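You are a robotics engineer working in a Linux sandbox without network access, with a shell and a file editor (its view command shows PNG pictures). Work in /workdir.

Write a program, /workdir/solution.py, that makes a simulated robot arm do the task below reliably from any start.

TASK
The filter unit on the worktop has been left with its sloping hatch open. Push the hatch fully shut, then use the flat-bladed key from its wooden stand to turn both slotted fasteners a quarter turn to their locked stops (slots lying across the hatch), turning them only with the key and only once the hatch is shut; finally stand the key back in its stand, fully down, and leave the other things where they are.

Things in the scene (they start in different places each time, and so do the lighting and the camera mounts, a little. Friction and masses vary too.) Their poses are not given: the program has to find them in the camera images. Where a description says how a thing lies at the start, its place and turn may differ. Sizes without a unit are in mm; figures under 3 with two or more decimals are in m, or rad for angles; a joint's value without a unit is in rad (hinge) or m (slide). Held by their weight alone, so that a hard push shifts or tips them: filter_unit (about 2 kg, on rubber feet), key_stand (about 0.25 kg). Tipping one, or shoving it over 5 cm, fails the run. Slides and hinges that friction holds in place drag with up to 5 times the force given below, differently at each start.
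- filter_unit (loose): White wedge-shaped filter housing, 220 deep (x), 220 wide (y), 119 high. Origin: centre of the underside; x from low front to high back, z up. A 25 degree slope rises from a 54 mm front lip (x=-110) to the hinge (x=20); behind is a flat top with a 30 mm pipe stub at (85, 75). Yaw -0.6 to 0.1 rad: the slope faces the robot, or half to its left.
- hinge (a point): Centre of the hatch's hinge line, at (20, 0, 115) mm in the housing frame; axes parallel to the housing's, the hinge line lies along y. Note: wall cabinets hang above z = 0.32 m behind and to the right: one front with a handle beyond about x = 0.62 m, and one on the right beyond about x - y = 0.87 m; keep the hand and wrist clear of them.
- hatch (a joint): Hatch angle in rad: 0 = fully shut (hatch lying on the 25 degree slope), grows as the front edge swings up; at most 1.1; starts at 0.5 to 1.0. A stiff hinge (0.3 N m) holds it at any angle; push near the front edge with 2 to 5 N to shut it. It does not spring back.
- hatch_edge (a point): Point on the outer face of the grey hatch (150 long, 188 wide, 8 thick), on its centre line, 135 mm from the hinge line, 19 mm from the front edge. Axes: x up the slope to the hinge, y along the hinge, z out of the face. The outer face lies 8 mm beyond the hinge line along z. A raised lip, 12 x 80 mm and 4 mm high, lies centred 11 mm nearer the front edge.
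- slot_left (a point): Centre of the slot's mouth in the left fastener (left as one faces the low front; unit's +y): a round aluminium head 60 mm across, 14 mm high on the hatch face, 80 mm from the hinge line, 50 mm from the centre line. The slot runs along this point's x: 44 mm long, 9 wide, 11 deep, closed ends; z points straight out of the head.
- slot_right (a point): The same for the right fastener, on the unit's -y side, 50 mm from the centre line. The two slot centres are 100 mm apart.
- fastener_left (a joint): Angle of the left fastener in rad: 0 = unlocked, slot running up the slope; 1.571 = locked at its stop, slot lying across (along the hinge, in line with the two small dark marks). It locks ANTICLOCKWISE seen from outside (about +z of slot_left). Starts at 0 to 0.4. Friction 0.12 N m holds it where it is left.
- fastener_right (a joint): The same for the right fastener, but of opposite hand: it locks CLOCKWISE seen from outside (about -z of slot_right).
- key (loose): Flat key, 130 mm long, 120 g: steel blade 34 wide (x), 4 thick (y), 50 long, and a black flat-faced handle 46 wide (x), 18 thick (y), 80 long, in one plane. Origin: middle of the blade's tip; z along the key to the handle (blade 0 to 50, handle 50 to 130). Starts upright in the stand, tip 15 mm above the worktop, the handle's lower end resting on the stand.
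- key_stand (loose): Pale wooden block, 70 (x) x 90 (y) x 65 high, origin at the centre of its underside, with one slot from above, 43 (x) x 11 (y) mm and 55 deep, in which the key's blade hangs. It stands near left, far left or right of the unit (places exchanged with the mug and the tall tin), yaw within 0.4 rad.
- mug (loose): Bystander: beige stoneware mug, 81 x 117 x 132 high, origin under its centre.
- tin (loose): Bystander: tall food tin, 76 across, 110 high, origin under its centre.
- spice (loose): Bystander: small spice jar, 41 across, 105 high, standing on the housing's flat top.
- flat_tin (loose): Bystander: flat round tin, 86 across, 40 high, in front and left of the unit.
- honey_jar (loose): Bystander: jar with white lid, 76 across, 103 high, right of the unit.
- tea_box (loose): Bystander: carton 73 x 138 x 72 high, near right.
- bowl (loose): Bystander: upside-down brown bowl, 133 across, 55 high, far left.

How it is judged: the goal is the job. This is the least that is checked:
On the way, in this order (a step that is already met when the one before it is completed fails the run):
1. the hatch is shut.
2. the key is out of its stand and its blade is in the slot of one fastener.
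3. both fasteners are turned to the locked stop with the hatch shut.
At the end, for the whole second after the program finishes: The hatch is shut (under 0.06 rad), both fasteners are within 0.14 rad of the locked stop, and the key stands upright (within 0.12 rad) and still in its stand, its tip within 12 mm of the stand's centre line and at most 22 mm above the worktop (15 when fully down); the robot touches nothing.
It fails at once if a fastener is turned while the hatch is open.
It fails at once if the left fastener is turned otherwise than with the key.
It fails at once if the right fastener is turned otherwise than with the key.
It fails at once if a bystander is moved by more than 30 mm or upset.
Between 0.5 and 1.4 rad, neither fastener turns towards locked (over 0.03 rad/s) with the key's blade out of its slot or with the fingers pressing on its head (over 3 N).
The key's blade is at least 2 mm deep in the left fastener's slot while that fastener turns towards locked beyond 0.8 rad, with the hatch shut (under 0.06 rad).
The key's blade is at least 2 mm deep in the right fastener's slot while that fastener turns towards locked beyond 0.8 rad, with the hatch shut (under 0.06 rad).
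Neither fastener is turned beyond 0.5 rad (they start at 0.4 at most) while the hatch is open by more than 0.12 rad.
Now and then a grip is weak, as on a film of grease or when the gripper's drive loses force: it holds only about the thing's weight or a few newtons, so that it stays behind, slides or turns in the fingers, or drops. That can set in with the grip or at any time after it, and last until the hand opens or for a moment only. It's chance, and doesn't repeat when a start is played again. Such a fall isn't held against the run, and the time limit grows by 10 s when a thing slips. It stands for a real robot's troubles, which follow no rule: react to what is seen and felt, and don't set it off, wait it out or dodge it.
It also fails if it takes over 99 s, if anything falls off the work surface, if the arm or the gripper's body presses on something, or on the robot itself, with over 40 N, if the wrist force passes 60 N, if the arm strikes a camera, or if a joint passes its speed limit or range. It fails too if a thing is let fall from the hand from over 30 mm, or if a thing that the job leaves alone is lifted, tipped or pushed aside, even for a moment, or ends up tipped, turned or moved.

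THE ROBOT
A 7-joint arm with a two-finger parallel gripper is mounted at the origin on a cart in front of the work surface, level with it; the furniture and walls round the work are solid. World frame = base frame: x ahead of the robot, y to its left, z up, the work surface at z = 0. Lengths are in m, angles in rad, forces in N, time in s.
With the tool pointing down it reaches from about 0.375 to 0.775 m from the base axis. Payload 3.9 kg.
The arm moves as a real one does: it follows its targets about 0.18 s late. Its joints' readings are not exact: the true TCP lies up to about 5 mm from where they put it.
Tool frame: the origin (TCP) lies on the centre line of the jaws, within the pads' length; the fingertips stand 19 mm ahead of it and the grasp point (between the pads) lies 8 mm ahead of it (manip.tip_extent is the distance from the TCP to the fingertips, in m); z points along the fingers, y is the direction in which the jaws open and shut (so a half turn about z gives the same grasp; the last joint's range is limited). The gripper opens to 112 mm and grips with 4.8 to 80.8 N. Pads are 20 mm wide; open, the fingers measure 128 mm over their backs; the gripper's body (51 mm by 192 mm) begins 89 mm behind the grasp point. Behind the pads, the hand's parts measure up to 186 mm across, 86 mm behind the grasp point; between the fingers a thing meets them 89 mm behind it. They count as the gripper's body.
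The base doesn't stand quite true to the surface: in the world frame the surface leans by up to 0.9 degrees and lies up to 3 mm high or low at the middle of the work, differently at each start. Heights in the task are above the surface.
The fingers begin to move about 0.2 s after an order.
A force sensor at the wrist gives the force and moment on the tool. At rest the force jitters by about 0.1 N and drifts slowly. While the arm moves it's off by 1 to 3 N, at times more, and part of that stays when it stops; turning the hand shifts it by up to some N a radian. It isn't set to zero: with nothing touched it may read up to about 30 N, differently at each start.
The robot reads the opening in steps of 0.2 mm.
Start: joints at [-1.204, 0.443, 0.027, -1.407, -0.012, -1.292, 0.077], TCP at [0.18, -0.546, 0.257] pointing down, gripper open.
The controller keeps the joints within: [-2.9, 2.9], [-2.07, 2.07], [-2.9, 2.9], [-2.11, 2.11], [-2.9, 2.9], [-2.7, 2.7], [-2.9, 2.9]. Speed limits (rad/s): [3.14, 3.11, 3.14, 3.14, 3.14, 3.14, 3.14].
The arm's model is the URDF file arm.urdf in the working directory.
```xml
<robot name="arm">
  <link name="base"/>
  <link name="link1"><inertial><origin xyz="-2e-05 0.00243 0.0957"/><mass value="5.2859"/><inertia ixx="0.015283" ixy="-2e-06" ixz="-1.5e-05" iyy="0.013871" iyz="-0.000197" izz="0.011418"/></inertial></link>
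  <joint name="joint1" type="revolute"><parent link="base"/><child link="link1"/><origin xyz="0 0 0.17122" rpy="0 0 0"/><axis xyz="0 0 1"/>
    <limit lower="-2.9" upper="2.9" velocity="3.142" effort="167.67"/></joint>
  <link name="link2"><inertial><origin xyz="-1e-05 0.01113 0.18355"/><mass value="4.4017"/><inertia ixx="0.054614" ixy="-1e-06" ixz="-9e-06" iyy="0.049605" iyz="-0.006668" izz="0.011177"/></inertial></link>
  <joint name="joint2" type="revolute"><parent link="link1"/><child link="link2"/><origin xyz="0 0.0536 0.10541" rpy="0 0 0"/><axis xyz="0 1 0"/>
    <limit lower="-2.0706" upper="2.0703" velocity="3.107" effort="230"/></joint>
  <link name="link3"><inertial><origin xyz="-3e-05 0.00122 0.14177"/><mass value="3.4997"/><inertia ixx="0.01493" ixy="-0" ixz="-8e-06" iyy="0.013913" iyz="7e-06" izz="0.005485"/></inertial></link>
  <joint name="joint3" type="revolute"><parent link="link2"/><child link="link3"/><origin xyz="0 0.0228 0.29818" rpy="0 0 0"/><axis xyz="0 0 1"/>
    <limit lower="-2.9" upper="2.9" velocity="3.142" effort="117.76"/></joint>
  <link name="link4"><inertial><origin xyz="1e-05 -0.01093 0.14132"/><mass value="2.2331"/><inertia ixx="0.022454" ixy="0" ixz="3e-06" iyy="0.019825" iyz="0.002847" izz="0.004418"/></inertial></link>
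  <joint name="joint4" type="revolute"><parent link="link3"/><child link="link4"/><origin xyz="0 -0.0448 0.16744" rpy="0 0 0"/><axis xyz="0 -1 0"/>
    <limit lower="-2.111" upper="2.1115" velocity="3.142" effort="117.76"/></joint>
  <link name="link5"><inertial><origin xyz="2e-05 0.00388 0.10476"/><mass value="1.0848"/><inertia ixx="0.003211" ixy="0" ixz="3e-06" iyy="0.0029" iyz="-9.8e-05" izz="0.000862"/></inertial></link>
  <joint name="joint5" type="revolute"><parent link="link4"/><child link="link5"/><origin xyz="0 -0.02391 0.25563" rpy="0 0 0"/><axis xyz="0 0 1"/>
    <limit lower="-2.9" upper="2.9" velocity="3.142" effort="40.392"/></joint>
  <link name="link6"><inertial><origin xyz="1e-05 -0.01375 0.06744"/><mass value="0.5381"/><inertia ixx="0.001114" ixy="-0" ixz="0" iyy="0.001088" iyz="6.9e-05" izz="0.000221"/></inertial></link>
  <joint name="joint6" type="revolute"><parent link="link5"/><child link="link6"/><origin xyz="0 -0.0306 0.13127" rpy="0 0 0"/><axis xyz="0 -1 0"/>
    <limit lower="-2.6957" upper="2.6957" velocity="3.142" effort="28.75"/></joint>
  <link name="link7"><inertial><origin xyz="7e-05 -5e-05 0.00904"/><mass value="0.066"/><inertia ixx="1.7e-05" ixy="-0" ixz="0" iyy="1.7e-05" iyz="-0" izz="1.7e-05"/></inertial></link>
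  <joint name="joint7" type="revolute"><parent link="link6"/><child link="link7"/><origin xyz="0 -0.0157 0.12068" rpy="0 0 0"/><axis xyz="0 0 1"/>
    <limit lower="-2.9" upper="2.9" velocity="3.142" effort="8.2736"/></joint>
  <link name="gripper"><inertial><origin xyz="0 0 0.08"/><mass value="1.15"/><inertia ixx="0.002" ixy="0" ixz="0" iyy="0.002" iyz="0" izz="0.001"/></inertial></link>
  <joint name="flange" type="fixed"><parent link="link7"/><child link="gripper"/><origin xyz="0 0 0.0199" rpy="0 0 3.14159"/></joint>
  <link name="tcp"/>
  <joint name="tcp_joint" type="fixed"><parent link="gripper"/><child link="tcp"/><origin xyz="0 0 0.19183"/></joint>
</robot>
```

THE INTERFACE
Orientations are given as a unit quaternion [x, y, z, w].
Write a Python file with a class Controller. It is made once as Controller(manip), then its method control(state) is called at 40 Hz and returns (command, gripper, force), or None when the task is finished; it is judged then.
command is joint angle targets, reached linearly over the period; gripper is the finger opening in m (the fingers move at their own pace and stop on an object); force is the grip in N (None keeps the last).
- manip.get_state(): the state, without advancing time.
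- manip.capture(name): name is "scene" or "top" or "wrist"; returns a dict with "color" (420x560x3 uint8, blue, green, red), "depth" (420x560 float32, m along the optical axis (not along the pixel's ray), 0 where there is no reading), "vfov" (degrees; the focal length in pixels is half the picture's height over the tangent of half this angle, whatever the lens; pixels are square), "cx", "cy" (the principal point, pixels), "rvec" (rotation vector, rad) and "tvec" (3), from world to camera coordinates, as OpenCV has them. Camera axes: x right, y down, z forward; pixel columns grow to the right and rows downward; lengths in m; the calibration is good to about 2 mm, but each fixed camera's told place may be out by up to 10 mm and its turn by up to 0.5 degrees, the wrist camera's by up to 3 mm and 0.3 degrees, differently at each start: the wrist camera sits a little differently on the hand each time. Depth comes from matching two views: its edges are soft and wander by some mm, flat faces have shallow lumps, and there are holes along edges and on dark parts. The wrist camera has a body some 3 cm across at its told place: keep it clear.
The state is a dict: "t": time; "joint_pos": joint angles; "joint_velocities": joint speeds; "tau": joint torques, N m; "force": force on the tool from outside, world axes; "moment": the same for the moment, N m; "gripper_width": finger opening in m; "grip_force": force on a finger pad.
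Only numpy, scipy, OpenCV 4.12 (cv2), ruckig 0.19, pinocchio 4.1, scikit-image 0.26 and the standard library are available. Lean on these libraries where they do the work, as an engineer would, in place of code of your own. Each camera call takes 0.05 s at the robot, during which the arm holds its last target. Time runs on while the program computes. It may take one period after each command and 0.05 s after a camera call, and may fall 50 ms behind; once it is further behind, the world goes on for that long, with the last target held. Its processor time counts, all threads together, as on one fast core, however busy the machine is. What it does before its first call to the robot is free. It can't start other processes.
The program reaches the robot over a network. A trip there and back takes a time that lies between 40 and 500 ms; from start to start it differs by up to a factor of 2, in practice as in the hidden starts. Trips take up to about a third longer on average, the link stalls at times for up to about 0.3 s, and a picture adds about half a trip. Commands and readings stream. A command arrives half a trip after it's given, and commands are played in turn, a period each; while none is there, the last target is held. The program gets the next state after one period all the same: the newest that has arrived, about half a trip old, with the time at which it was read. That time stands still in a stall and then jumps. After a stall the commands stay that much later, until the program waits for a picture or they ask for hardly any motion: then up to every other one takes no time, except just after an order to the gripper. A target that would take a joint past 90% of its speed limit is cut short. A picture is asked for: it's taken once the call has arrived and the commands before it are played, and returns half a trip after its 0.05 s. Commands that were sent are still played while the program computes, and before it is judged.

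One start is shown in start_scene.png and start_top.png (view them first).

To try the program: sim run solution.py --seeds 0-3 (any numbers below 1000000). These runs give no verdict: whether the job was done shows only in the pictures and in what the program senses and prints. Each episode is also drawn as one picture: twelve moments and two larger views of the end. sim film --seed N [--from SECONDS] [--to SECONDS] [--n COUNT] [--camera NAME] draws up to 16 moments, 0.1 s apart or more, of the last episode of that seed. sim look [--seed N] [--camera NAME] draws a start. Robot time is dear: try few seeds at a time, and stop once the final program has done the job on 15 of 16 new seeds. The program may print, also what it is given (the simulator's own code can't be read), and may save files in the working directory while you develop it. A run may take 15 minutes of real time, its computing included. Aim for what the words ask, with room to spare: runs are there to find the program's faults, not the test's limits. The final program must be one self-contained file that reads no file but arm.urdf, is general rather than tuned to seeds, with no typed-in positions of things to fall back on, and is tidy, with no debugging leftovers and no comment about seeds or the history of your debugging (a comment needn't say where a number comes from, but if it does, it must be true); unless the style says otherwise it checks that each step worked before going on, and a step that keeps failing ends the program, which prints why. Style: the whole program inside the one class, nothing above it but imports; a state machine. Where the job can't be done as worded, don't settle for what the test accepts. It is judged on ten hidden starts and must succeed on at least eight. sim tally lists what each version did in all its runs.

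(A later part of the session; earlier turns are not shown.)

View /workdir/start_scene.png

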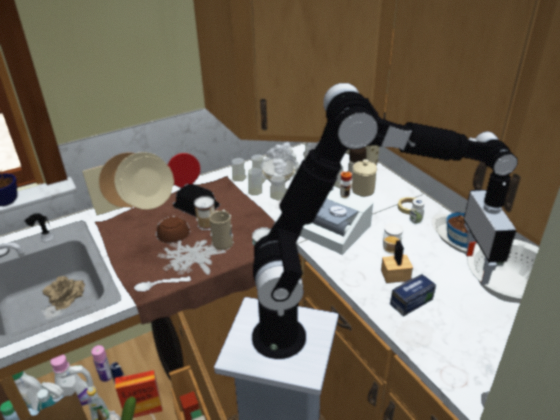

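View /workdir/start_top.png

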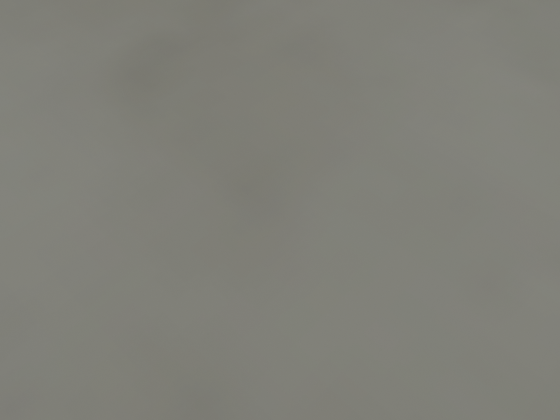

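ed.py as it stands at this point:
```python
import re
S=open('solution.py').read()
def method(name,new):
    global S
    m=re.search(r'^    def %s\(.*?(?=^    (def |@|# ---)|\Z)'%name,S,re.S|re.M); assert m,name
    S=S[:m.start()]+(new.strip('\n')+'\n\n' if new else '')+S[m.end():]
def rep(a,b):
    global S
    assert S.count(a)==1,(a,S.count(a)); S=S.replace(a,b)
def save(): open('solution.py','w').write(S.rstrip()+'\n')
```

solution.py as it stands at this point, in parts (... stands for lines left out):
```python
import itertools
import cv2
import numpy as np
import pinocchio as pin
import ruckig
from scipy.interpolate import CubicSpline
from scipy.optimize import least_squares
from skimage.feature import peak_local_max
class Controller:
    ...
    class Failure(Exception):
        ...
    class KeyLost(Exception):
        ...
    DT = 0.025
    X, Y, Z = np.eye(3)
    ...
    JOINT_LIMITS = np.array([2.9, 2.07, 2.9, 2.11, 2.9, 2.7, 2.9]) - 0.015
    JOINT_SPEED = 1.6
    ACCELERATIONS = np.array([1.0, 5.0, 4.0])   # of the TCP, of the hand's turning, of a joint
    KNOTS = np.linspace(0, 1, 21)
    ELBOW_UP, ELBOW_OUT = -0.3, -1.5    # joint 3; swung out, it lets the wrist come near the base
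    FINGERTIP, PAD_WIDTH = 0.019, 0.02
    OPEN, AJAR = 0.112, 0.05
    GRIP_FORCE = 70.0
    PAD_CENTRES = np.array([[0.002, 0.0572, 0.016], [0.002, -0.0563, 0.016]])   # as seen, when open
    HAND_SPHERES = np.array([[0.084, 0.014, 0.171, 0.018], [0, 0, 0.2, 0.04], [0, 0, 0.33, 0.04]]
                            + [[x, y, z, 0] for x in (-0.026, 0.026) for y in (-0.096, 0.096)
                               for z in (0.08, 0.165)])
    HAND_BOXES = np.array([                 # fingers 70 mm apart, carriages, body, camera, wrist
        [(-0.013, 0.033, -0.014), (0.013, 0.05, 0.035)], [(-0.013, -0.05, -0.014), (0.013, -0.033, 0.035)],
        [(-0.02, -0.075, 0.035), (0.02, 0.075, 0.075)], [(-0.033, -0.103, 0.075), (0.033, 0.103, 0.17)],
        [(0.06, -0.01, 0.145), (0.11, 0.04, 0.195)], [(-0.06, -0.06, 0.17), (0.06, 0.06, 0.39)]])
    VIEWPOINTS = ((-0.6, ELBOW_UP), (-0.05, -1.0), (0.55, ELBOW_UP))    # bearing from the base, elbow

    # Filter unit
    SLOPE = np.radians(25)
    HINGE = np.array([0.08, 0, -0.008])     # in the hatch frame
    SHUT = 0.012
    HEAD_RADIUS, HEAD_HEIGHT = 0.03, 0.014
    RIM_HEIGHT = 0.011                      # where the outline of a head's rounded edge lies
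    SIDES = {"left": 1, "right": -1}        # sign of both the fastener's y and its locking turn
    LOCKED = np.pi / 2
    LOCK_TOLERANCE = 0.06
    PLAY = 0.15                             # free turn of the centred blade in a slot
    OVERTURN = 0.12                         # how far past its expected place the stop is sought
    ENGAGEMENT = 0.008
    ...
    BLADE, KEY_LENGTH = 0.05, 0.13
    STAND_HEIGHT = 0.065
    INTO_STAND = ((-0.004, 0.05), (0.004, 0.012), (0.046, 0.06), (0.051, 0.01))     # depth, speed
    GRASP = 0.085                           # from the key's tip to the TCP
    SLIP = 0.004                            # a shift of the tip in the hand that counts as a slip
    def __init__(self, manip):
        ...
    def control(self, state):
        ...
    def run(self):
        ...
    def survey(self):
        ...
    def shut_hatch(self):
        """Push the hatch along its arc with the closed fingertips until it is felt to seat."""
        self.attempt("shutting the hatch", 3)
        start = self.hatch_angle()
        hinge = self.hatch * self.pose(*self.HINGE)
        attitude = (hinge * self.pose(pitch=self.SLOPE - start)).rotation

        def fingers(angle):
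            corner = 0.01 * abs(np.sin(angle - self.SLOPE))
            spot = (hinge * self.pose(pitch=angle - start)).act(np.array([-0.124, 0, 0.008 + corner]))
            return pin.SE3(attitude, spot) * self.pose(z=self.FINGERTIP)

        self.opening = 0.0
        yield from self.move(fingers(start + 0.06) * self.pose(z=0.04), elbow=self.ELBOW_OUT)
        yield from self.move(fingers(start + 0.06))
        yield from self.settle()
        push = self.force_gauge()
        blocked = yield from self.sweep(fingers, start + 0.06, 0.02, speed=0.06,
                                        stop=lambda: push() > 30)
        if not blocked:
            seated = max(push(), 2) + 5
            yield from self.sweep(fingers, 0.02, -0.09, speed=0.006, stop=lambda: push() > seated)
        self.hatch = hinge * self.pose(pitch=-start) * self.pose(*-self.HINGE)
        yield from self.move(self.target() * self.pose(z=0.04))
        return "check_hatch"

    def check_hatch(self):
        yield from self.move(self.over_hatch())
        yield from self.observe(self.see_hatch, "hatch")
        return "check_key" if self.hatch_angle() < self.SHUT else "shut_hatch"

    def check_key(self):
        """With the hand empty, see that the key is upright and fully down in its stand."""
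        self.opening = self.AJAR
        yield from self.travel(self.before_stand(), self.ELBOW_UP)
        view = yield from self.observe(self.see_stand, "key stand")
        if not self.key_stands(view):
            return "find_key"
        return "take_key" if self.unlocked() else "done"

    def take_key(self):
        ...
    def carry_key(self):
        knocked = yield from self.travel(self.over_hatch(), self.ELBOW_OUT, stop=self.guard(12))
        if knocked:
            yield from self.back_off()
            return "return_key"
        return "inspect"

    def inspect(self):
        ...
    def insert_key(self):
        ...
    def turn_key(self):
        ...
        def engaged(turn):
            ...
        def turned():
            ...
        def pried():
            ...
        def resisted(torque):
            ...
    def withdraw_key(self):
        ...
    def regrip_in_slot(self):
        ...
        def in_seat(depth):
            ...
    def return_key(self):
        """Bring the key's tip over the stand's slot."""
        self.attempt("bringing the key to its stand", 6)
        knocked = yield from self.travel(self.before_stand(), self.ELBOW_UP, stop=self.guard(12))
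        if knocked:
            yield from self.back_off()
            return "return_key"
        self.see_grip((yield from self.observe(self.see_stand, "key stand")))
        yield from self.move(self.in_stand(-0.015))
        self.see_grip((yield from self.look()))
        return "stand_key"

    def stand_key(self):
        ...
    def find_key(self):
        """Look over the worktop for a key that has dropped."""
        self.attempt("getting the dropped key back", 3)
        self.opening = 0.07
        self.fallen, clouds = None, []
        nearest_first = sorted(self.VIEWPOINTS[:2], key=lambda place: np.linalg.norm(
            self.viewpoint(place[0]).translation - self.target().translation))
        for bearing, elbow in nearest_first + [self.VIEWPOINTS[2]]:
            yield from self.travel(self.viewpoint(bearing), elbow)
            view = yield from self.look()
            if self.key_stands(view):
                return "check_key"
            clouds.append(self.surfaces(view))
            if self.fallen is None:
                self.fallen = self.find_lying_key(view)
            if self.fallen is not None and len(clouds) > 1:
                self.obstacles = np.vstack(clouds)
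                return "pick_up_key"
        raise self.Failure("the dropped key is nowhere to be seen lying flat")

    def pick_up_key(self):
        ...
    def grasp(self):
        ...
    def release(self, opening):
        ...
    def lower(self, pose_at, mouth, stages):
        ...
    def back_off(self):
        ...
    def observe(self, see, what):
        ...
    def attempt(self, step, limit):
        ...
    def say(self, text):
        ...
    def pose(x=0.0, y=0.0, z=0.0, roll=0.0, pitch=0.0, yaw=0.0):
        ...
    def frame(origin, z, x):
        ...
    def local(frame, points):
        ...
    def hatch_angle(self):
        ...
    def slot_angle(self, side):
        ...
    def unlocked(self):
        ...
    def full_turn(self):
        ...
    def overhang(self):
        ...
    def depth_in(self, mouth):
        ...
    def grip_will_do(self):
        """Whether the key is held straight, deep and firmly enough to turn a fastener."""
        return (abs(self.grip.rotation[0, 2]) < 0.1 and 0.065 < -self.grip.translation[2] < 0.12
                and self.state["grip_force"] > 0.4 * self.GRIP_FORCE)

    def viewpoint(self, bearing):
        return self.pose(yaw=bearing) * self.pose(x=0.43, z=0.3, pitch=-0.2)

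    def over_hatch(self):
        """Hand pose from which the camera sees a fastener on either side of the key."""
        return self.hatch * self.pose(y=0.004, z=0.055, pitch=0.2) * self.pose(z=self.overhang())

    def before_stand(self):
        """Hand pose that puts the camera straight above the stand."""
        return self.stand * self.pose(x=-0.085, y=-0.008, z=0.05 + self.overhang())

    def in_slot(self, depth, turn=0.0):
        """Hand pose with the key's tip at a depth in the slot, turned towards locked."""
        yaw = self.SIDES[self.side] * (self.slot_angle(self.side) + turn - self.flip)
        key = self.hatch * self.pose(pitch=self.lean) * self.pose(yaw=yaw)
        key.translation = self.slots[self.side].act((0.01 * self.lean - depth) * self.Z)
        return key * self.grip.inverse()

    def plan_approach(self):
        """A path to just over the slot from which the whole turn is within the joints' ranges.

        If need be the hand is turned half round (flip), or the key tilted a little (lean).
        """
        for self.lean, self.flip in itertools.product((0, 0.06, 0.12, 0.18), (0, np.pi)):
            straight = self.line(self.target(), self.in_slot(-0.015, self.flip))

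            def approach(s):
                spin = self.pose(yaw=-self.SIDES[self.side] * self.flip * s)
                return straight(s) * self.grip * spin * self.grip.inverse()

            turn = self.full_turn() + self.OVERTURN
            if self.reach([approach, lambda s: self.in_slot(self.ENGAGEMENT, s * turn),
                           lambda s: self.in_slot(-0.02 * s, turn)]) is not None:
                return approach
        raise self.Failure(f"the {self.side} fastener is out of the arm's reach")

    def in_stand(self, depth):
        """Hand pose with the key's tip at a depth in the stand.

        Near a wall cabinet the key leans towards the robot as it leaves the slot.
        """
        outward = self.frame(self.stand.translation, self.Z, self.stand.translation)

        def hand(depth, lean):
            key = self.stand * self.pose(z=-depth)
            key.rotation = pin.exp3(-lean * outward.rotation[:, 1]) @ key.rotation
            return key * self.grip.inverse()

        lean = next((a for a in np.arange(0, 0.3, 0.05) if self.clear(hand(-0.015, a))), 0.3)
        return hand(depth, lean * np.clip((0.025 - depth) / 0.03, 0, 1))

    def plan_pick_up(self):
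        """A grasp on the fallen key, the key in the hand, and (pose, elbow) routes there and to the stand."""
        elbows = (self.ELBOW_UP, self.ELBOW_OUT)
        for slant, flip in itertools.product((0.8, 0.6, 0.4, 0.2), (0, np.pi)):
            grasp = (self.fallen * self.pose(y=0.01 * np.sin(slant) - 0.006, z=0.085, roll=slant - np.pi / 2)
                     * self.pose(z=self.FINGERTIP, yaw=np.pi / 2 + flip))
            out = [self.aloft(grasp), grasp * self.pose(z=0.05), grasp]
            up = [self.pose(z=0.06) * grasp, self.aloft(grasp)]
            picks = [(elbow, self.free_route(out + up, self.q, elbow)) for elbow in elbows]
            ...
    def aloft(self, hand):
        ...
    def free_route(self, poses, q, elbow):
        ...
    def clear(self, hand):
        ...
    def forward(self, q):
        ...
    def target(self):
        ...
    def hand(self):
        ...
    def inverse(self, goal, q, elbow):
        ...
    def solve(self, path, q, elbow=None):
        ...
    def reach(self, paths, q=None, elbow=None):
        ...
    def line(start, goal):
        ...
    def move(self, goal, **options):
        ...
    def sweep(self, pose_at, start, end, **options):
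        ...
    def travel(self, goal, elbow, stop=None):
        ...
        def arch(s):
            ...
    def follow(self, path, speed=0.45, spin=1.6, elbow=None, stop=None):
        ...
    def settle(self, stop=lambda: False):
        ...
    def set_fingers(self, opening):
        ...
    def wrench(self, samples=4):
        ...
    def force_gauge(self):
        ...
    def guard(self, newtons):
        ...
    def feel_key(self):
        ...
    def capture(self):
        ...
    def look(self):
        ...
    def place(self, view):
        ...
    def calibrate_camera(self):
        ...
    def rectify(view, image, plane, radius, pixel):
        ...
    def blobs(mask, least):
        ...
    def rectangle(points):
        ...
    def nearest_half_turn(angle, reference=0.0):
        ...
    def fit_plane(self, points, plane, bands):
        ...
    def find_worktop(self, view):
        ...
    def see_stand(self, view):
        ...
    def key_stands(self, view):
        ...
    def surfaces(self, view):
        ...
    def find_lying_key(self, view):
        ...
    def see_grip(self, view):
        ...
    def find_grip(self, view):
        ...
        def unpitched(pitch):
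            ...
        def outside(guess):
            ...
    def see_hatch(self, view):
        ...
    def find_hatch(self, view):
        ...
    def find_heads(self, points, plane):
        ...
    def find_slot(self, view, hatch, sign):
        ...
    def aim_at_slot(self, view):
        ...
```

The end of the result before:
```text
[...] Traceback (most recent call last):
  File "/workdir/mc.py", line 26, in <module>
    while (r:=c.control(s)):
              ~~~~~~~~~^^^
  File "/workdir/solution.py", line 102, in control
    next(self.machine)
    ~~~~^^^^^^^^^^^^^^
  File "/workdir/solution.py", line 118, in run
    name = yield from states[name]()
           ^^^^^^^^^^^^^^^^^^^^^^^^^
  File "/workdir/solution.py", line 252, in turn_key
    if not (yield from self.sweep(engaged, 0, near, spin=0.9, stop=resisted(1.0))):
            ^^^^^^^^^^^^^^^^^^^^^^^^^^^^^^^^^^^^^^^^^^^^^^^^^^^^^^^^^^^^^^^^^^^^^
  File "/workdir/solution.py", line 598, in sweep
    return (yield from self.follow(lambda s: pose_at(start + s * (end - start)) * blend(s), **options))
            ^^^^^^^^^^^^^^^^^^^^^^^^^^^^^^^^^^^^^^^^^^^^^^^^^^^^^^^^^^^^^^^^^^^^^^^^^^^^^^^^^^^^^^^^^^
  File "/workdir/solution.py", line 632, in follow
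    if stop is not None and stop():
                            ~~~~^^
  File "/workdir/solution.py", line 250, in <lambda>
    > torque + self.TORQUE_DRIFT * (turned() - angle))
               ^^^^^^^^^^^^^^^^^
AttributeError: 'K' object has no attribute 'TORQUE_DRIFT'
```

```bash
cd /workdir; sed -i 's|^    GRIP_FORCE = 70.0|&\n    TORQUE_DRIFT = 1.0                  # N m a radian by which turning the hand may shift the reading|' solution.py; for i in 1 2 3; do OMP_NUM_THREADS=1 python3 mc.py $i > mc$i.txt 2>&1 & done; wait; cat mc?.txt | cut -c1-170
```

```text
[ 0.57  0.09 -0.76] [ 0.47 -0.31] 0.27 done: hatch shut, both fasteners locked, key in its stand 0.011 take_key
[ 0.54 -0.05 -0.77] [ 0.46 -0.35] -0.3 done: hatch shut, both fasteners locked, key in its stand 0.016 stand_key
[ 0.58 -0.1  -0.06] [ 0.35 -0.21] -0.51 giving up in check_key: the arm cannot reach [ 0.269 -0.172  0.2  ] -0.003 survey
[ 0.62  0.06 -0.02] [0.48 0.4 ] 0.46 done: hatch shut, both fasteners locked, key in its stand 0.009 shut_hatch
[ 0.61 -0.15 -0.07] [ 0.44 -0.37] 0.1 done: hatch shut, both fasteners locked, key in its stand 0.018 take_key
[ 0.55  0.03 -0.25] [ 0.47 -0.33] -0.52 done: hatch shut, both fasteners locked, key in its stand 0.016 stand_key
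[ 0.63 -0.16 -0.78] [0.34 0.25] -0.56 done: hatch shut, both fasteners locked, key in its stand 0.031 shut_hatch
[ 0.62 -0.15 -0.51] [ 0.39 -0.17] -0.45 done: hatch shut, both fasteners locked, key in its stand 0.016 shut_hatch
[ 0.64 -0.17 -0.53] [ 0.33 -0.4 ] 0.31 done: hatch shut, both fasteners locked, key in its stand 0.028 shut_hatch
[ 0.6  -0.14 -0.09] [ 0.36 -0.36] 0.26 done: hatch shut, both fasteners locked, key in its stand 0.006 shut_hatch
[ 0.63  0.01 -0.74] [ 0.39 -0.24] 0.46 done: hatch shut, both fasteners locked, key in its stand 0.029 shut_hatch
[ 0.59  0.05 -0.54] [ 0.36 -0.3 ] 0.1 done: hatch shut, both fasteners locked, key in its stand 0.007 shut_hatch
[ 0.54 -0.02 -0.5 ] [0.54 0.41] -0.55 done: hatch shut, both fasteners locked, key in its stand 0.008 take_key
[ 0.62 -0.11 -0.73] [0.36 0.31] -0.17 done: hatch shut, both fasteners locked, key in its stand 0.032 shut_hatch
[ 0.63 -0.14 -0.52] [ 0.37 -0.41] -0.01 done: hatch shut, both fasteners locked, key in its stand 0.023 shut_hatch
[ 0.6  -0.13 -0.57] [0.39 0.31] 0.03 done: hatch shut, both fasteners locked, key in its stand 0.012 shut_hatch
[ 0.61 -0.03 -0.67] [ 0.35 -0.21] -0.52 giving up in check_key: the arm cannot reach [ 0.274 -0.171  0.2  ] 0.004 check_hatch
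[ 0.63 -0.11 -0.17] [0.39 0.31] 0.31 done: hatch shut, both fasteners locked, key in its stand 0.022 shut_hatch
[ 0.62 -0.1   0.09] [ 0.47 -0.33] -0.56 done: hatch shut, both fasteners locked, key in its stand 0.018 stand_key
[ 0.61  0.09 -0.67] [0.53 0.42] 0.05 done: hatch shut, both fasteners locked, key in its stand 0.004 stand_key
[ 0.58 -0.07 -0.78] [ 0.5  -0.32] 0.33 done: hatch shut, both fasteners locked, key in its stand 0.036 check_key
[ 0.6  -0.12 -0.27] [ 0.47 -0.22] 0.19 done: hatch shut, both fasteners locked, key in its stand 0.002 shut_hatch
[ 0.63 -0.15 -0.58] [0.35 0.27] -0.19 done: hatch shut, both fasteners locked, key in its stand 0.039 shut_hatch
[ 0.6   0.02 -0.71] [ 0.38 -0.39] -0.52 done: hatch shut, both fasteners locked, key in its stand 0.013 shut_hatch
[ 0.61 -0.11 -0.1 ] [ 0.4  -0.18] 0.47 done: hatch shut, both fasteners locked, key in its stand 0.01 shut_hatch
[ 0.61 -0.05 -0.64] [ 0.4  -0.23] 0.32 done: hatch shut, both fasteners locked, key in its stand 0.025 shut_hatch
[ 0.64  0.06 -0.89] [0.5  0.35] 0.22 done: hatch shut, both fasteners locked, key in its stand 0.049 turn_key
[ 0.64 -0.17 -0.46] [0.33 0.3 ] -0.46 done: hatch shut, both fasteners locked, key in its stand 0.028 shut_hatch
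[ 0.59  0.01 -0.89] [ 0.45 -0.19] -0.28 done: hatch shut, both fasteners locked, key in its stand 0.006 turn_key
[ 0.62 -0.09 -0.86] [ 0.42 -0.16] 0.05 done: hatch shut, both fasteners locked, key in its stand 0.035 shut_hatch
[ 0.54  0.06 -0.49] [0.54 0.39] 0.26 done: hatch shut, both fasteners locked, key in its stand 0.007 stand_key
[ 0.61 -0.13 -0.44] [0.4  0.29] 0.27 done: hatch shut, both fasteners locked, key in its stand 0.02 shut_hatch
[ 0.61 -0.09 -0.66] [0.52 0.35] -0.37 done: hatch shut, both fasteners locked, key in its stand 0.019 shut_hatch
[ 0.6  -0.04 -0.23] [ 0.37 -0.41] 0.39 done: hatch shut, both fasteners locked, key in its stand 0.014 check_key
[ 0.56  0.09 -0.15] [ 0.5  -0.32] -0.19 done: hatch shut, both fasteners locked, key in its stand 0.016 stand_key
[ 0.61  0.09 -0.08] [0.48 0.39] 0.12 done: hatch shut, both fasteners locked, key in its stand 0.005 shut_hatch
[ 0.61 -0.01 -0.69] [0.38 0.29] -0.53 done: hatch shut, both fasteners locked, key in its stand 0.017 shut_hatch
[ 0.63  0.   -0.41] [ 0.44 -0.18] 0.07 done: hatch shut, both fasteners locked, key in its stand 0.028 shut_hatch
[0.62 0.07 0.09] [ 0.44 -0.31] -0.49 done: hatch shut, both fasteners locked, key in its stand 0.007 shut_hatch
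[ 0.62 -0.01  0.08] [0.34 0.25] -0.38 done: hatch shut, both fasteners locked, key in its stand 0.006 shut_hatch
[ 0.56 -0.15 -0.34] [ 0.35 -0.19] -0.45 giving up in check_key: the arm cannot reach [ 0.269 -0.163  0.2  ] -0.003 survey
Counter({(0, 0): 156, 'done': 87, (0.06, 0): 10, (0, 3): 7, 'givi': 3, (0.06, 3): 1})
[ 0.51 -0.14 -0.7 ] [0.53 0.39] 0.08 done: hatch shut, both fasteners locked, key in its stand 0.006 take_key
[ 0.61 -0.04 -0.21] [ 0.34 -0.41] 0.47 done: hatch shut, both fasteners locked, key in its stand 0.004 shut_hatch
[ 0.58  0.04 -0.49] [ 0.43 -0.39] 0.08 done: hatch shut, both fasteners locked, key in its stand 0.017 take_key
[ 0.49 -0.09 -0.89] [ 0.5 -0.3] -0.59 done: hatch shut, both fasteners locked, key in its stand 0.019 stand_key
[ 0.61 -0.02 -0.11] [ 0.37 -0.39] -0.09 done: hatch shut, both fasteners locked, key in its stand 0.003 shut_hatch
[ 0.61 -0.14  0.07] [0.33 0.28] 0.38 done: hatch shut, both fasteners locked, key in its stand 0.019 shut_hatch
[ 0.64 -0.08 -0.23] [0.49 0.4 ] 0.46 done: hatch shut, both fasteners locked, key in its stand 0.038 shut_hatch
[ 0.64 -0.1  -0.3 ] [ 0.35 -0.33] -0.33 done: hatch shut, both fasteners locked, key in its stand 0.032 shut_hatch
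[ 0.57 -0.06 -0.24] [ 0.36 -0.18] -0.26 giving up in check_key: the arm cannot reach [ 0.275 -0.161  0.2  ] -0.003 survey
[ 0.61 -0.05 -0.62] [ 0.33 -0.34] -0.54 done: hatch shut, both fasteners locked, key in its stand 0.012 shut_hatch
[ 0.57 -0.09 -0.45] [0.53 0.42] -0.22 done: hatch shut, both fasteners locked, key in its stand 0.005 stand_key
[ 0.55 -0.1  -0.84] [0.52 0.38] -0.24 done: hatch shut, both fasteners locked, key in its stand 0.004 stand_key
[ 0.58 -0.13 -0.72] [0.53 0.37] 0.08 done: hatch shut, both fasteners locked, key in its stand 0.007 stand_key
[ 0.59  0.01 -0.15] [0.52 0.43] -0.03 done: hatch shut, both fasteners locked, key in its stand 0.004 stand_key
[ 0.54  0.03 -0.28] [ 0.5  -0.27] -0.55 done: hatch shut, both fasteners locked, key in its stand 0.012 stand_key
[ 0.59  0.07 -0.46] [ 0.41 -0.36] -0.39 done: hatch shut, both fasteners locked, key in its stand 0.008 stand_key
[ 0.61 -0.07 -0.64] [ 0.33 -0.25] 0.34 done: hatch shut, both fasteners locked, key in its stand 0.008 check_hatch
[ 0.51  0.08 -0.86] [ 0.34 -0.21] -0.12 giving up in check_key: the arm cannot reach [ 0.252 -0.207  0.2  ] -0.003 survey
[ 0.6  -0.11 -0.79] [ 0.43 -0.37] 0.25 done: hatch shut, both fasteners locked, key in its stand 0.018 take_key
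[ 0.63  0.08 -0.37] [0.4  0.26] 0.33 done: hatch shut, both fasteners locked, key in its stand 0.035 shut_hatch
[ 0.62 -0.05 -0.35] [ 0.45 -0.27] 0.1 done: hatch shut, both fasteners locked, key in its stand 0.024 shut_hatch
[ 0.51 -0.13 -0.48] [ 0.4  -0.39] 0.18 done: hatch shut, both fasteners locked, key in its stand 0.008 take_key
[ 0.62  0.04 -0.88] [0.48 0.39] 0.2 done: hatch shut, both fasteners locked, key in its stand 0.036 turn_key
[ 0.63 -0.14 -0.16] [ 0.4  -0.21] -0.55 done: hatch shut, both fasteners locked, key in its stand 0.017 shut_hatch
[ 0.62  0.   -0.75] [0.51 0.38] -0.39 done: hatch shut, both fasteners locked, key in its stand 0.02 shut_hatch
[ 0.61  0.05 -0.38] [0.5  0.39] -0.48 done: hatch shut, both fasteners locked, key in its stand 0.007 shut_hatch
[ 0.52 -0.13 -0.22] [ 0.42 -0.35] -0.43 done: hatch shut, both fasteners locked, key in its stand 0.012 stand_key
[ 0.62  0.08 -0.9 ] [0.4  0.27] 0.46 done: hatch shut, both fasteners locked, key in its stand 0.037 shut_hatch
[ 0.63 -0.05 -0.43] [ 0.36 -0.35] -0.18 done: hatch shut, both fasteners locked, key in its stand 0.044 shut_hatch
[ 0.58 -0.05 -0.55] [ 0.36 -0.4 ] 0.49 done: hatch shut, both fasteners locked, key in its stand 0.006 take_key
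[ 0.54  0.06 -0.15] [0.53 0.4 ] 0.3 done: hatch shut, both fasteners locked, key in its stand 0.001 stand_key
[ 0.51 -0.02 -0.41] [ 0.46 -0.33] -0.59 done: hatch shut, both fasteners locked, key in its stand 0.016 stand_key
[ 0.63 -0.01 -0.72] [0.35 0.25] -0.22 done: hatch shut, both fasteners locked, key in its stand 0.036 shut_hatch
[0.49 0.08 0.09] [0.53 0.35] -0.58 done: hatch shut, both fasteners locked, key in its stand 0.002 take_key
[ 0.63 -0.05 -0.71] [ 0.47 -0.19] -0.19 done: hatch shut, both fasteners locked, key in its stand 0.027 shut_hatch
[ 0.61 -0.09 -0.17] [0.52 0.4 ] -0.28 done: hatch shut, both fasteners locked, key in its stand 0.002 take_key
[ 0.64 -0.12 -0.43] [ 0.46 -0.37] 0.48 done: hatch shut, both fasteners locked, key in its stand 0.052 return_key
[ 0.63 -0.06  0.06] [ 0.46 -0.17] -0.18 done: hatch shut, both fasteners locked, key in its stand 0.034 shut_hatch
[ 0.61  0.05 -0.22] [0.36 0.24] 0.19 done: hatch shut, both fasteners locked, key in its stand 0.0 check_hatch
[ 0.62  0.02 -0.9 ] [ 0.39 -0.4 ] 0.27 done: hatch shut, both fasteners locked, key in its stand 0.036 turn_key
[ 0.63  0.05 -0.31] [ 0.37 -0.2 ] -0.49 done: hatch shut, both fasteners locked, key in its stand 0.017 shut_hatch
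Counter({(0, 0): 158, 'done': 88, (0.06, 0): 9, (0, 3): 8, 'givi': 2, (0.12, 0): 1})
[ 0.5  -0.11 -0.1 ] [ 0.41 -0.38] 0.05 done: hatch shut, both fasteners locked, key in its stand 0.0 take_key
[ 0.6   0.09 -0.62] [0.47 0.4 ] -0.37 done: hatch shut, both fasteners locked, key in its stand 0.005 shut_hatch
[ 0.6   0.09 -0.06] [0.35 0.26] 0.04 done: hatch shut, both fasteners locked, key in its stand 0.001 shut_hatch
[ 0.59 -0.02 -0.24] [ 0.42 -0.25] -0.57 done: hatch shut, both fasteners locked, key in its stand 0.0 shut_hatch
[ 0.57  0.06 -0.26] [ 0.48 -0.32] 0.13 done: hatch shut, both fasteners locked, key in its stand 0.01 check_key
[ 0.61 -0.11 -0.02] [0.48 0.39] 0.4 done: hatch shut, both fasteners locked, key in its stand 0.003 shut_hatch
[ 0.49  0.01 -0.57] [ 0.49 -0.28] -0.37 done: hatch shut, both fasteners locked, key in its stand 0.012 stand_key
[ 0.62 -0.04 -0.24] [0.46 0.41] -0.35 done: hatch shut, both fasteners locked, key in its stand 0.024 shut_hatch
[ 0.5  -0.06 -0.57] [ 0.34 -0.17] -0.11 giving up in check_key: the arm cannot reach [ 0.256 -0.173  0.2  ] -0.003 survey
[ 0.59 -0.   -0.09] [ 0.33 -0.2 ] -0.33 giving up in check_key: the arm cannot reach [ 0.242 -0.183  0.2  ] -0.003 survey
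[ 0.61  0.09 -0.82] [ 0.4  -0.26] -0.08 done: hatch shut, both fasteners locked, key in its stand 0.012 turn_key
[ 0.51 -0.04 -0.33] [ 0.47 -0.36] 0.26 done: hatch shut, both fasteners locked, key in its stand 0.032 check_key
[ 0.55 -0.04 -0.45] [ 0.47 -0.33] -0.04 done: hatch shut, both fasteners locked, key in its stand 0.008 stand_key
[ 0.61 -0.   -0.6 ] [0.46 0.37] -0.55 done: hatch shut, both fasteners locked, key in its stand 0.02 shut_hatch
[ 0.55 -0.03 -0.74] [ 0.43 -0.39] -0.16 done: hatch shut, both fasteners locked, key in its stand 0.015 stand_key
[ 0.61  0.06 -0.75] [ 0.42 -0.35] -0.53 done: hatch shut, both fasteners locked, key in its stand 0.012 stand_key
[ 0.64 -0.12 -0.77] [0.4  0.28] -0.57 done: hatch shut, both fasteners locked, key in its stand 0.042 shut_hatch
[ 0.59 -0.15 -0.89] [0.5  0.42] 0.05 done: hatch shut, both fasteners locked, key in its stand 0.008 shut_hatch
[ 0.5   0.07 -0.43] [ 0.35 -0.17] -0.51 giving up in check_key: the arm cannot reach [ 0.268 -0.137  0.2  ] -0.003 survey
[ 0.61 -0.05 -0.05] [ 0.4  -0.38] -0.4 done: hatch shut, both fasteners locked, key in its stand 0.016 shut_hatch
[ 0.52 -0.09 -0.31] [ 0.37 -0.38] -0.58 done: hatch shut, both fasteners locked, key in its stand 0.007 stand_key
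[ 0.64  0.06 -0.57] [ 0.36 -0.37] 0.21 done: hatch shut, both fasteners locked, key in its stand 0.031 shut_hatch
[ 0.64 -0.08 -0.78] [ 0.49 -0.3 ] -0.45 done: hatch shut, both fasteners locked, key in its stand 0.046 shut_hatch
[ 0.63 -0.15 -0.54] [0.35 0.31] 0.27 done: hatch shut, both fasteners locked, key in its stand 0.039 shut_hatch
[ 0.61 -0.16 -0.74] [0.33 0.31] -0.59 done: hatch shut, both fasteners locked, key in its stand 0.024 shut_hatch
[ 0.62 -0.06 -0.16] [0.36 0.26] 0.24 done: hatch shut, both fasteners locked, key in its stand 0.023 shut_hatch
[ 0.63 -0.06 -0.61] [ 0.43 -0.31] -0.42 done: hatch shut, both fasteners locked, key in its stand 0.037 shut_hatch
[ 0.61  0.   -0.39] [ 0.4 -0.3] -0.11 done: hatch shut, both fasteners locked, key in its stand 0.009 shut_hatch
[ 0.5  -0.11 -0.88] [ 0.48 -0.3 ] -0.15 done: hatch shut, both fasteners locked, key in its stand 0.006 take_key
[ 0.5   0.04 -0.49] [ 0.39 -0.42] -0.23 done: hatch shut, both fasteners locked, key in its stand 0.013 stand_key
[ 0.62 -0.12  0.1 ] [ 0.33 -0.2 ] 0.02 giving up in take_key: the arm cannot reach [ 0.335 -0.203  0.1  ] 0.01 shut_hatch
[ 0.62  0.06 -0.41] [ 0.49 -0.2 ] -0.53 done: hatch shut, both fasteners locked, key in its stand 0.019 shut_hatch
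[ 0.58 -0.04 -0.15] [ 0.39 -0.39] -0.33 done: hatch shut, both fasteners locked, key in its stand 0.009 take_key
[ 0.51 -0.09 -0.67] [ 0.42 -0.36] -0.4 done: hatch shut, both fasteners locked, key in its stand 0.011 take_key
[ 0.63 -0.05 -0.71] [0.32 0.25] -0.14 done: hatch shut, both fasteners locked, key in its stand 0.029 shut_hatch
[ 0.55  0.06 -0.68] [ 0.47 -0.31] 0.11 done: hatch shut, both fasteners locked, key in its stand 0.002 stand_key
[ 0.61 -0.   -0.72] [0.37 0.27] -0.32 done: hatch shut, both fasteners locked, key in its stand 0.009 shut_hatch
[ 0.59  0.09 -0.3 ] [ 0.5  -0.19] 0.15 done: hatch shut, both fasteners locked, key in its stand 0.0 shut_hatch
[ 0.63 -0.05 -0.16] [ 0.38 -0.27] -0.4 done: hatch shut, both fasteners locked, key in its stand 0.041 shut_hatch
[ 0.56  0.09 -0.54] [ 0.46 -0.37] -0.49 done: hatch shut, both fasteners locked, key in its stand 0.022 take_key
[ 0.57 -0.06 -0.13] [ 0.38 -0.41] -0.32 done: hatch shut, both fasteners locked, key in its stand 0.013 take_key
[ 0.63 -0.02 -0.47] [ 0.45 -0.21] -0.38 done: hatch shut, both fasteners locked, key in its stand 0.046 shut_hatch
[ 0.59 -0.02  0.07] [ 0.36 -0.19] -0.58 giving up in check_key: the arm cannot reach [ 0.28  -0.148  0.2  ] -0.003 survey
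[ 0.6  -0.01 -0.82] [ 0.45 -0.26] 0.09 done: hatch shut, both fasteners locked, key in its stand 0.001 shut_hatch
Counter({(0, 0): 148, 'done': 85, (0.06, 0): 11, (0, 3): 7, 'givi': 5, (0.06, 3): 2, (0.12, 0): 2})
```

```bash
cd /workdir; cat > e5.py <<'E'
from ed import *
import ed
ed.S=ed.S.replace("self.before_stand(), self.ELBOW_UP","self.before_stand(), self.stand_elbow()")
rep('''        attitude = (hinge * self.pose(pitch=self.SLOPE - start)).rotation

        def fingers(angle):
            corner = 0.01 * abs(np.sin(angle - self.SLOPE))
''','''
        def fingers(angle):
            attitude = (hinge * self.pose(pitch=self.SLOPE - start - lean)).rotation
            corner = self.PAD_WIDTH / 2 * abs(np.sin(angle - self.SLOPE + lean))
''')
rep('''        self.opening = 0.0
        yield from self.move(fingers''','''        for lean in self.LEANS:
            if self.clear(fingers(start + 0.06) * self.pose(z=0.04)):
                break
        self.opening = 0.0
        yield from self.move(fingers''')
rep("    VIEWPOINTS =","    LEANS = np.arange(0, 0.31, 0.05)    # towards the base, tried in turn to clear the cabinets\n    VIEWPOINTS =")
method('over_hatch','''
    def over_hatch(self):
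        """Hand pose from which the camera sees a fastener on either side of the key."""
        tip = self.hatch * self.pose(y=0.004, z=0.055, pitch=0.2)
        hand = tip * self.pose(z=self.overhang())
        return self.leaning(tip, self.lean_needed(hand, tip)) * hand
''')
method('before_stand','''
    def before_stand(self):
        """Hand pose that puts the camera above the stand."""
        hand = self.stand * self.pose(x=-0.085, y=-0.008, z=0.05 + self.overhang())
        return self.leaning(self.stand, self.lean_needed(hand, self.stand)) * hand

    def stand_elbow(self):
        return np.interp(np.linalg.norm(self.stand.translation[:2]), (0.41, 0.5), (-1.1, self.ELBOW_UP))
''')
method('in_stand','''
    def in_stand(self, depth):
        """Hand pose with the key's tip at a depth in the stand.

        Near a wall cabinet the key leans towards the base as it leaves the slot.
        """
        lean = self.lean_needed(self.stand * self.pose(z=0.015) * self.grip.inverse(), self.stand)
        pivot = self.stand * self.pose(z=-depth / 2)
        return (self.leaning(pivot, lean * np.clip((0.042 - depth) / 0.028, 0, 1))
                * self.stand * self.pose(z=-depth) * self.grip.inverse())

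    def leaning(self, pivot, angle):
        """The motion that tips things towards the base about a frame's origin."""
        outward = self.frame(pivot.translation, self.Z, pivot.translation)
        return outward * self.pose(pitch=-angle) * outward.inverse()

    def lean_needed(self, hand, pivot):
        return next((a for a in self.LEANS if self.clear(self.leaning(pivot, a) * hand)), self.LEANS[-1])
''')
ed.S=re.sub(r"self\.lean\b","self.tilt",ed.S)
rep('''is within the joints' ranges.

        If need be the hand is turned half round (flip), or the key tilted a little (lean).
        """
        for self.tilt, self.flip in itertools.product((0, 0.06, 0.12, 0.18), (0, np.pi)):''','''can be made.

        To keep within the joints' ranges and out of the cabinets, the hand may be turned half
        round (flip) and the key tilted a little (tilt).
        """
        for self.tilt, self.flip in itertools.product((0, 0.06, -0.06, 0.12, -0.12, 0.18), (0, np.pi)):''')
rep("(0.01 * self.tilt - depth)","(0.01 * abs(self.tilt) - depth)")
rep('''            if self.reach([approach, lambda s: self.in_slot(self.ENGAGEMENT, s * turn),
                           lambda s: self.in_slot(-0.02 * s, turn)]) is not None:''','''            paths = [approach, lambda s: self.in_slot(self.ENGAGEMENT, s * turn),
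                     lambda s: self.in_slot(-0.02 * s, turn)]
            if self.reach(paths) is not None and all(self.clear(path(s)) for path in paths for s in self.KNOTS[2::2]):''')
save()
E
python3 e5.py; sed -i "s/or worst>0:/or worst>0.004:/" mc.py; for i in 1 2 3; do OMP_NUM_THREADS=1 python3 mc.py $i > mc$i.txt 2>&1 & done; wait; cat mc?.txt | cut -c1-170
```

```text
Traceback (most recent call last):
  File "/workdir/mc.py", line 26, in <module>
    while (r:=c.control(s)):
              ~~~~~~~~~^^^
  File "/workdir/solution.py", line 104, in control
    next(self.machine)
    ~~~~^^^^^^^^^^^^^^
  File "/workdir/solution.py", line 120, in run
    name = yield from states[name]()
           ^^^^^^^^^^^^^^^^^^^^^^^^^
  File "/workdir/solution.py", line 226, in insert_key
    self.aim_at_slot(view)
    ~~~~~~~~~~~~~~~~^^^^^^
  File "/workdir/mc.py", line 15, in aim_at_slot
    def aim_at_slot(s,v): s.used.append((s.lean,round(s.flip)))
                                         ^^^^^^
AttributeError: 'K' object has no attribute 'lean'. Did you mean: 'clear'?
Traceback (most recent call last):
  File "/workdir/mc.py", line 26, in <module>
    while (r:=c.control(s)):
              ~~~~~~~~~^^^
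  File "/workdir/solution.py", line 104, in control
    next(self.machine)
    ~~~~^^^^^^^^^^^^^^
  File "/workdir/solution.py", line 120, in run
    name = yield from states[name]()
           ^^^^^^^^^^^^^^^^^^^^^^^^^
  File "/workdir/solution.py", line 226, in insert_key
    self.aim_at_slot(view)
    ~~~~~~~~~~~~~~~~^^^^^^
  File "/workdir/mc.py", line 15, in aim_at_slot
    def aim_at_slot(s,v): s.used.append((s.lean,round(s.flip)))
                                         ^^^^^^
AttributeError: 'K' object has no attribute 'lean'. Did you mean: 'clear'?
Traceback (most recent call last):
  File "/workdir/mc.py", line 26, in <module>
    while (r:=c.control(s)):
              ~~~~~~~~~^^^
  File "/workdir/solution.py", line 104, in control
    next(self.machine)
    ~~~~^^^^^^^^^^^^^^
  File "/workdir/solution.py", line 120, in run
    name = yield from states[name]()
           ^^^^^^^^^^^^^^^^^^^^^^^^^
  File "/workdir/solution.py", line 226, in insert_key
    self.aim_at_slot(view)
    ~~~~~~~~~~~~~~~~^^^^^^
  File "/workdir/mc.py", line 15, in aim_at_slot
    def aim_at_slot(s,v): s.used.append((s.lean,round(s.flip)))
                                         ^^^^^^
AttributeError: 'K' object has no attribute 'lean'. Did you mean: 'clear'?
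```

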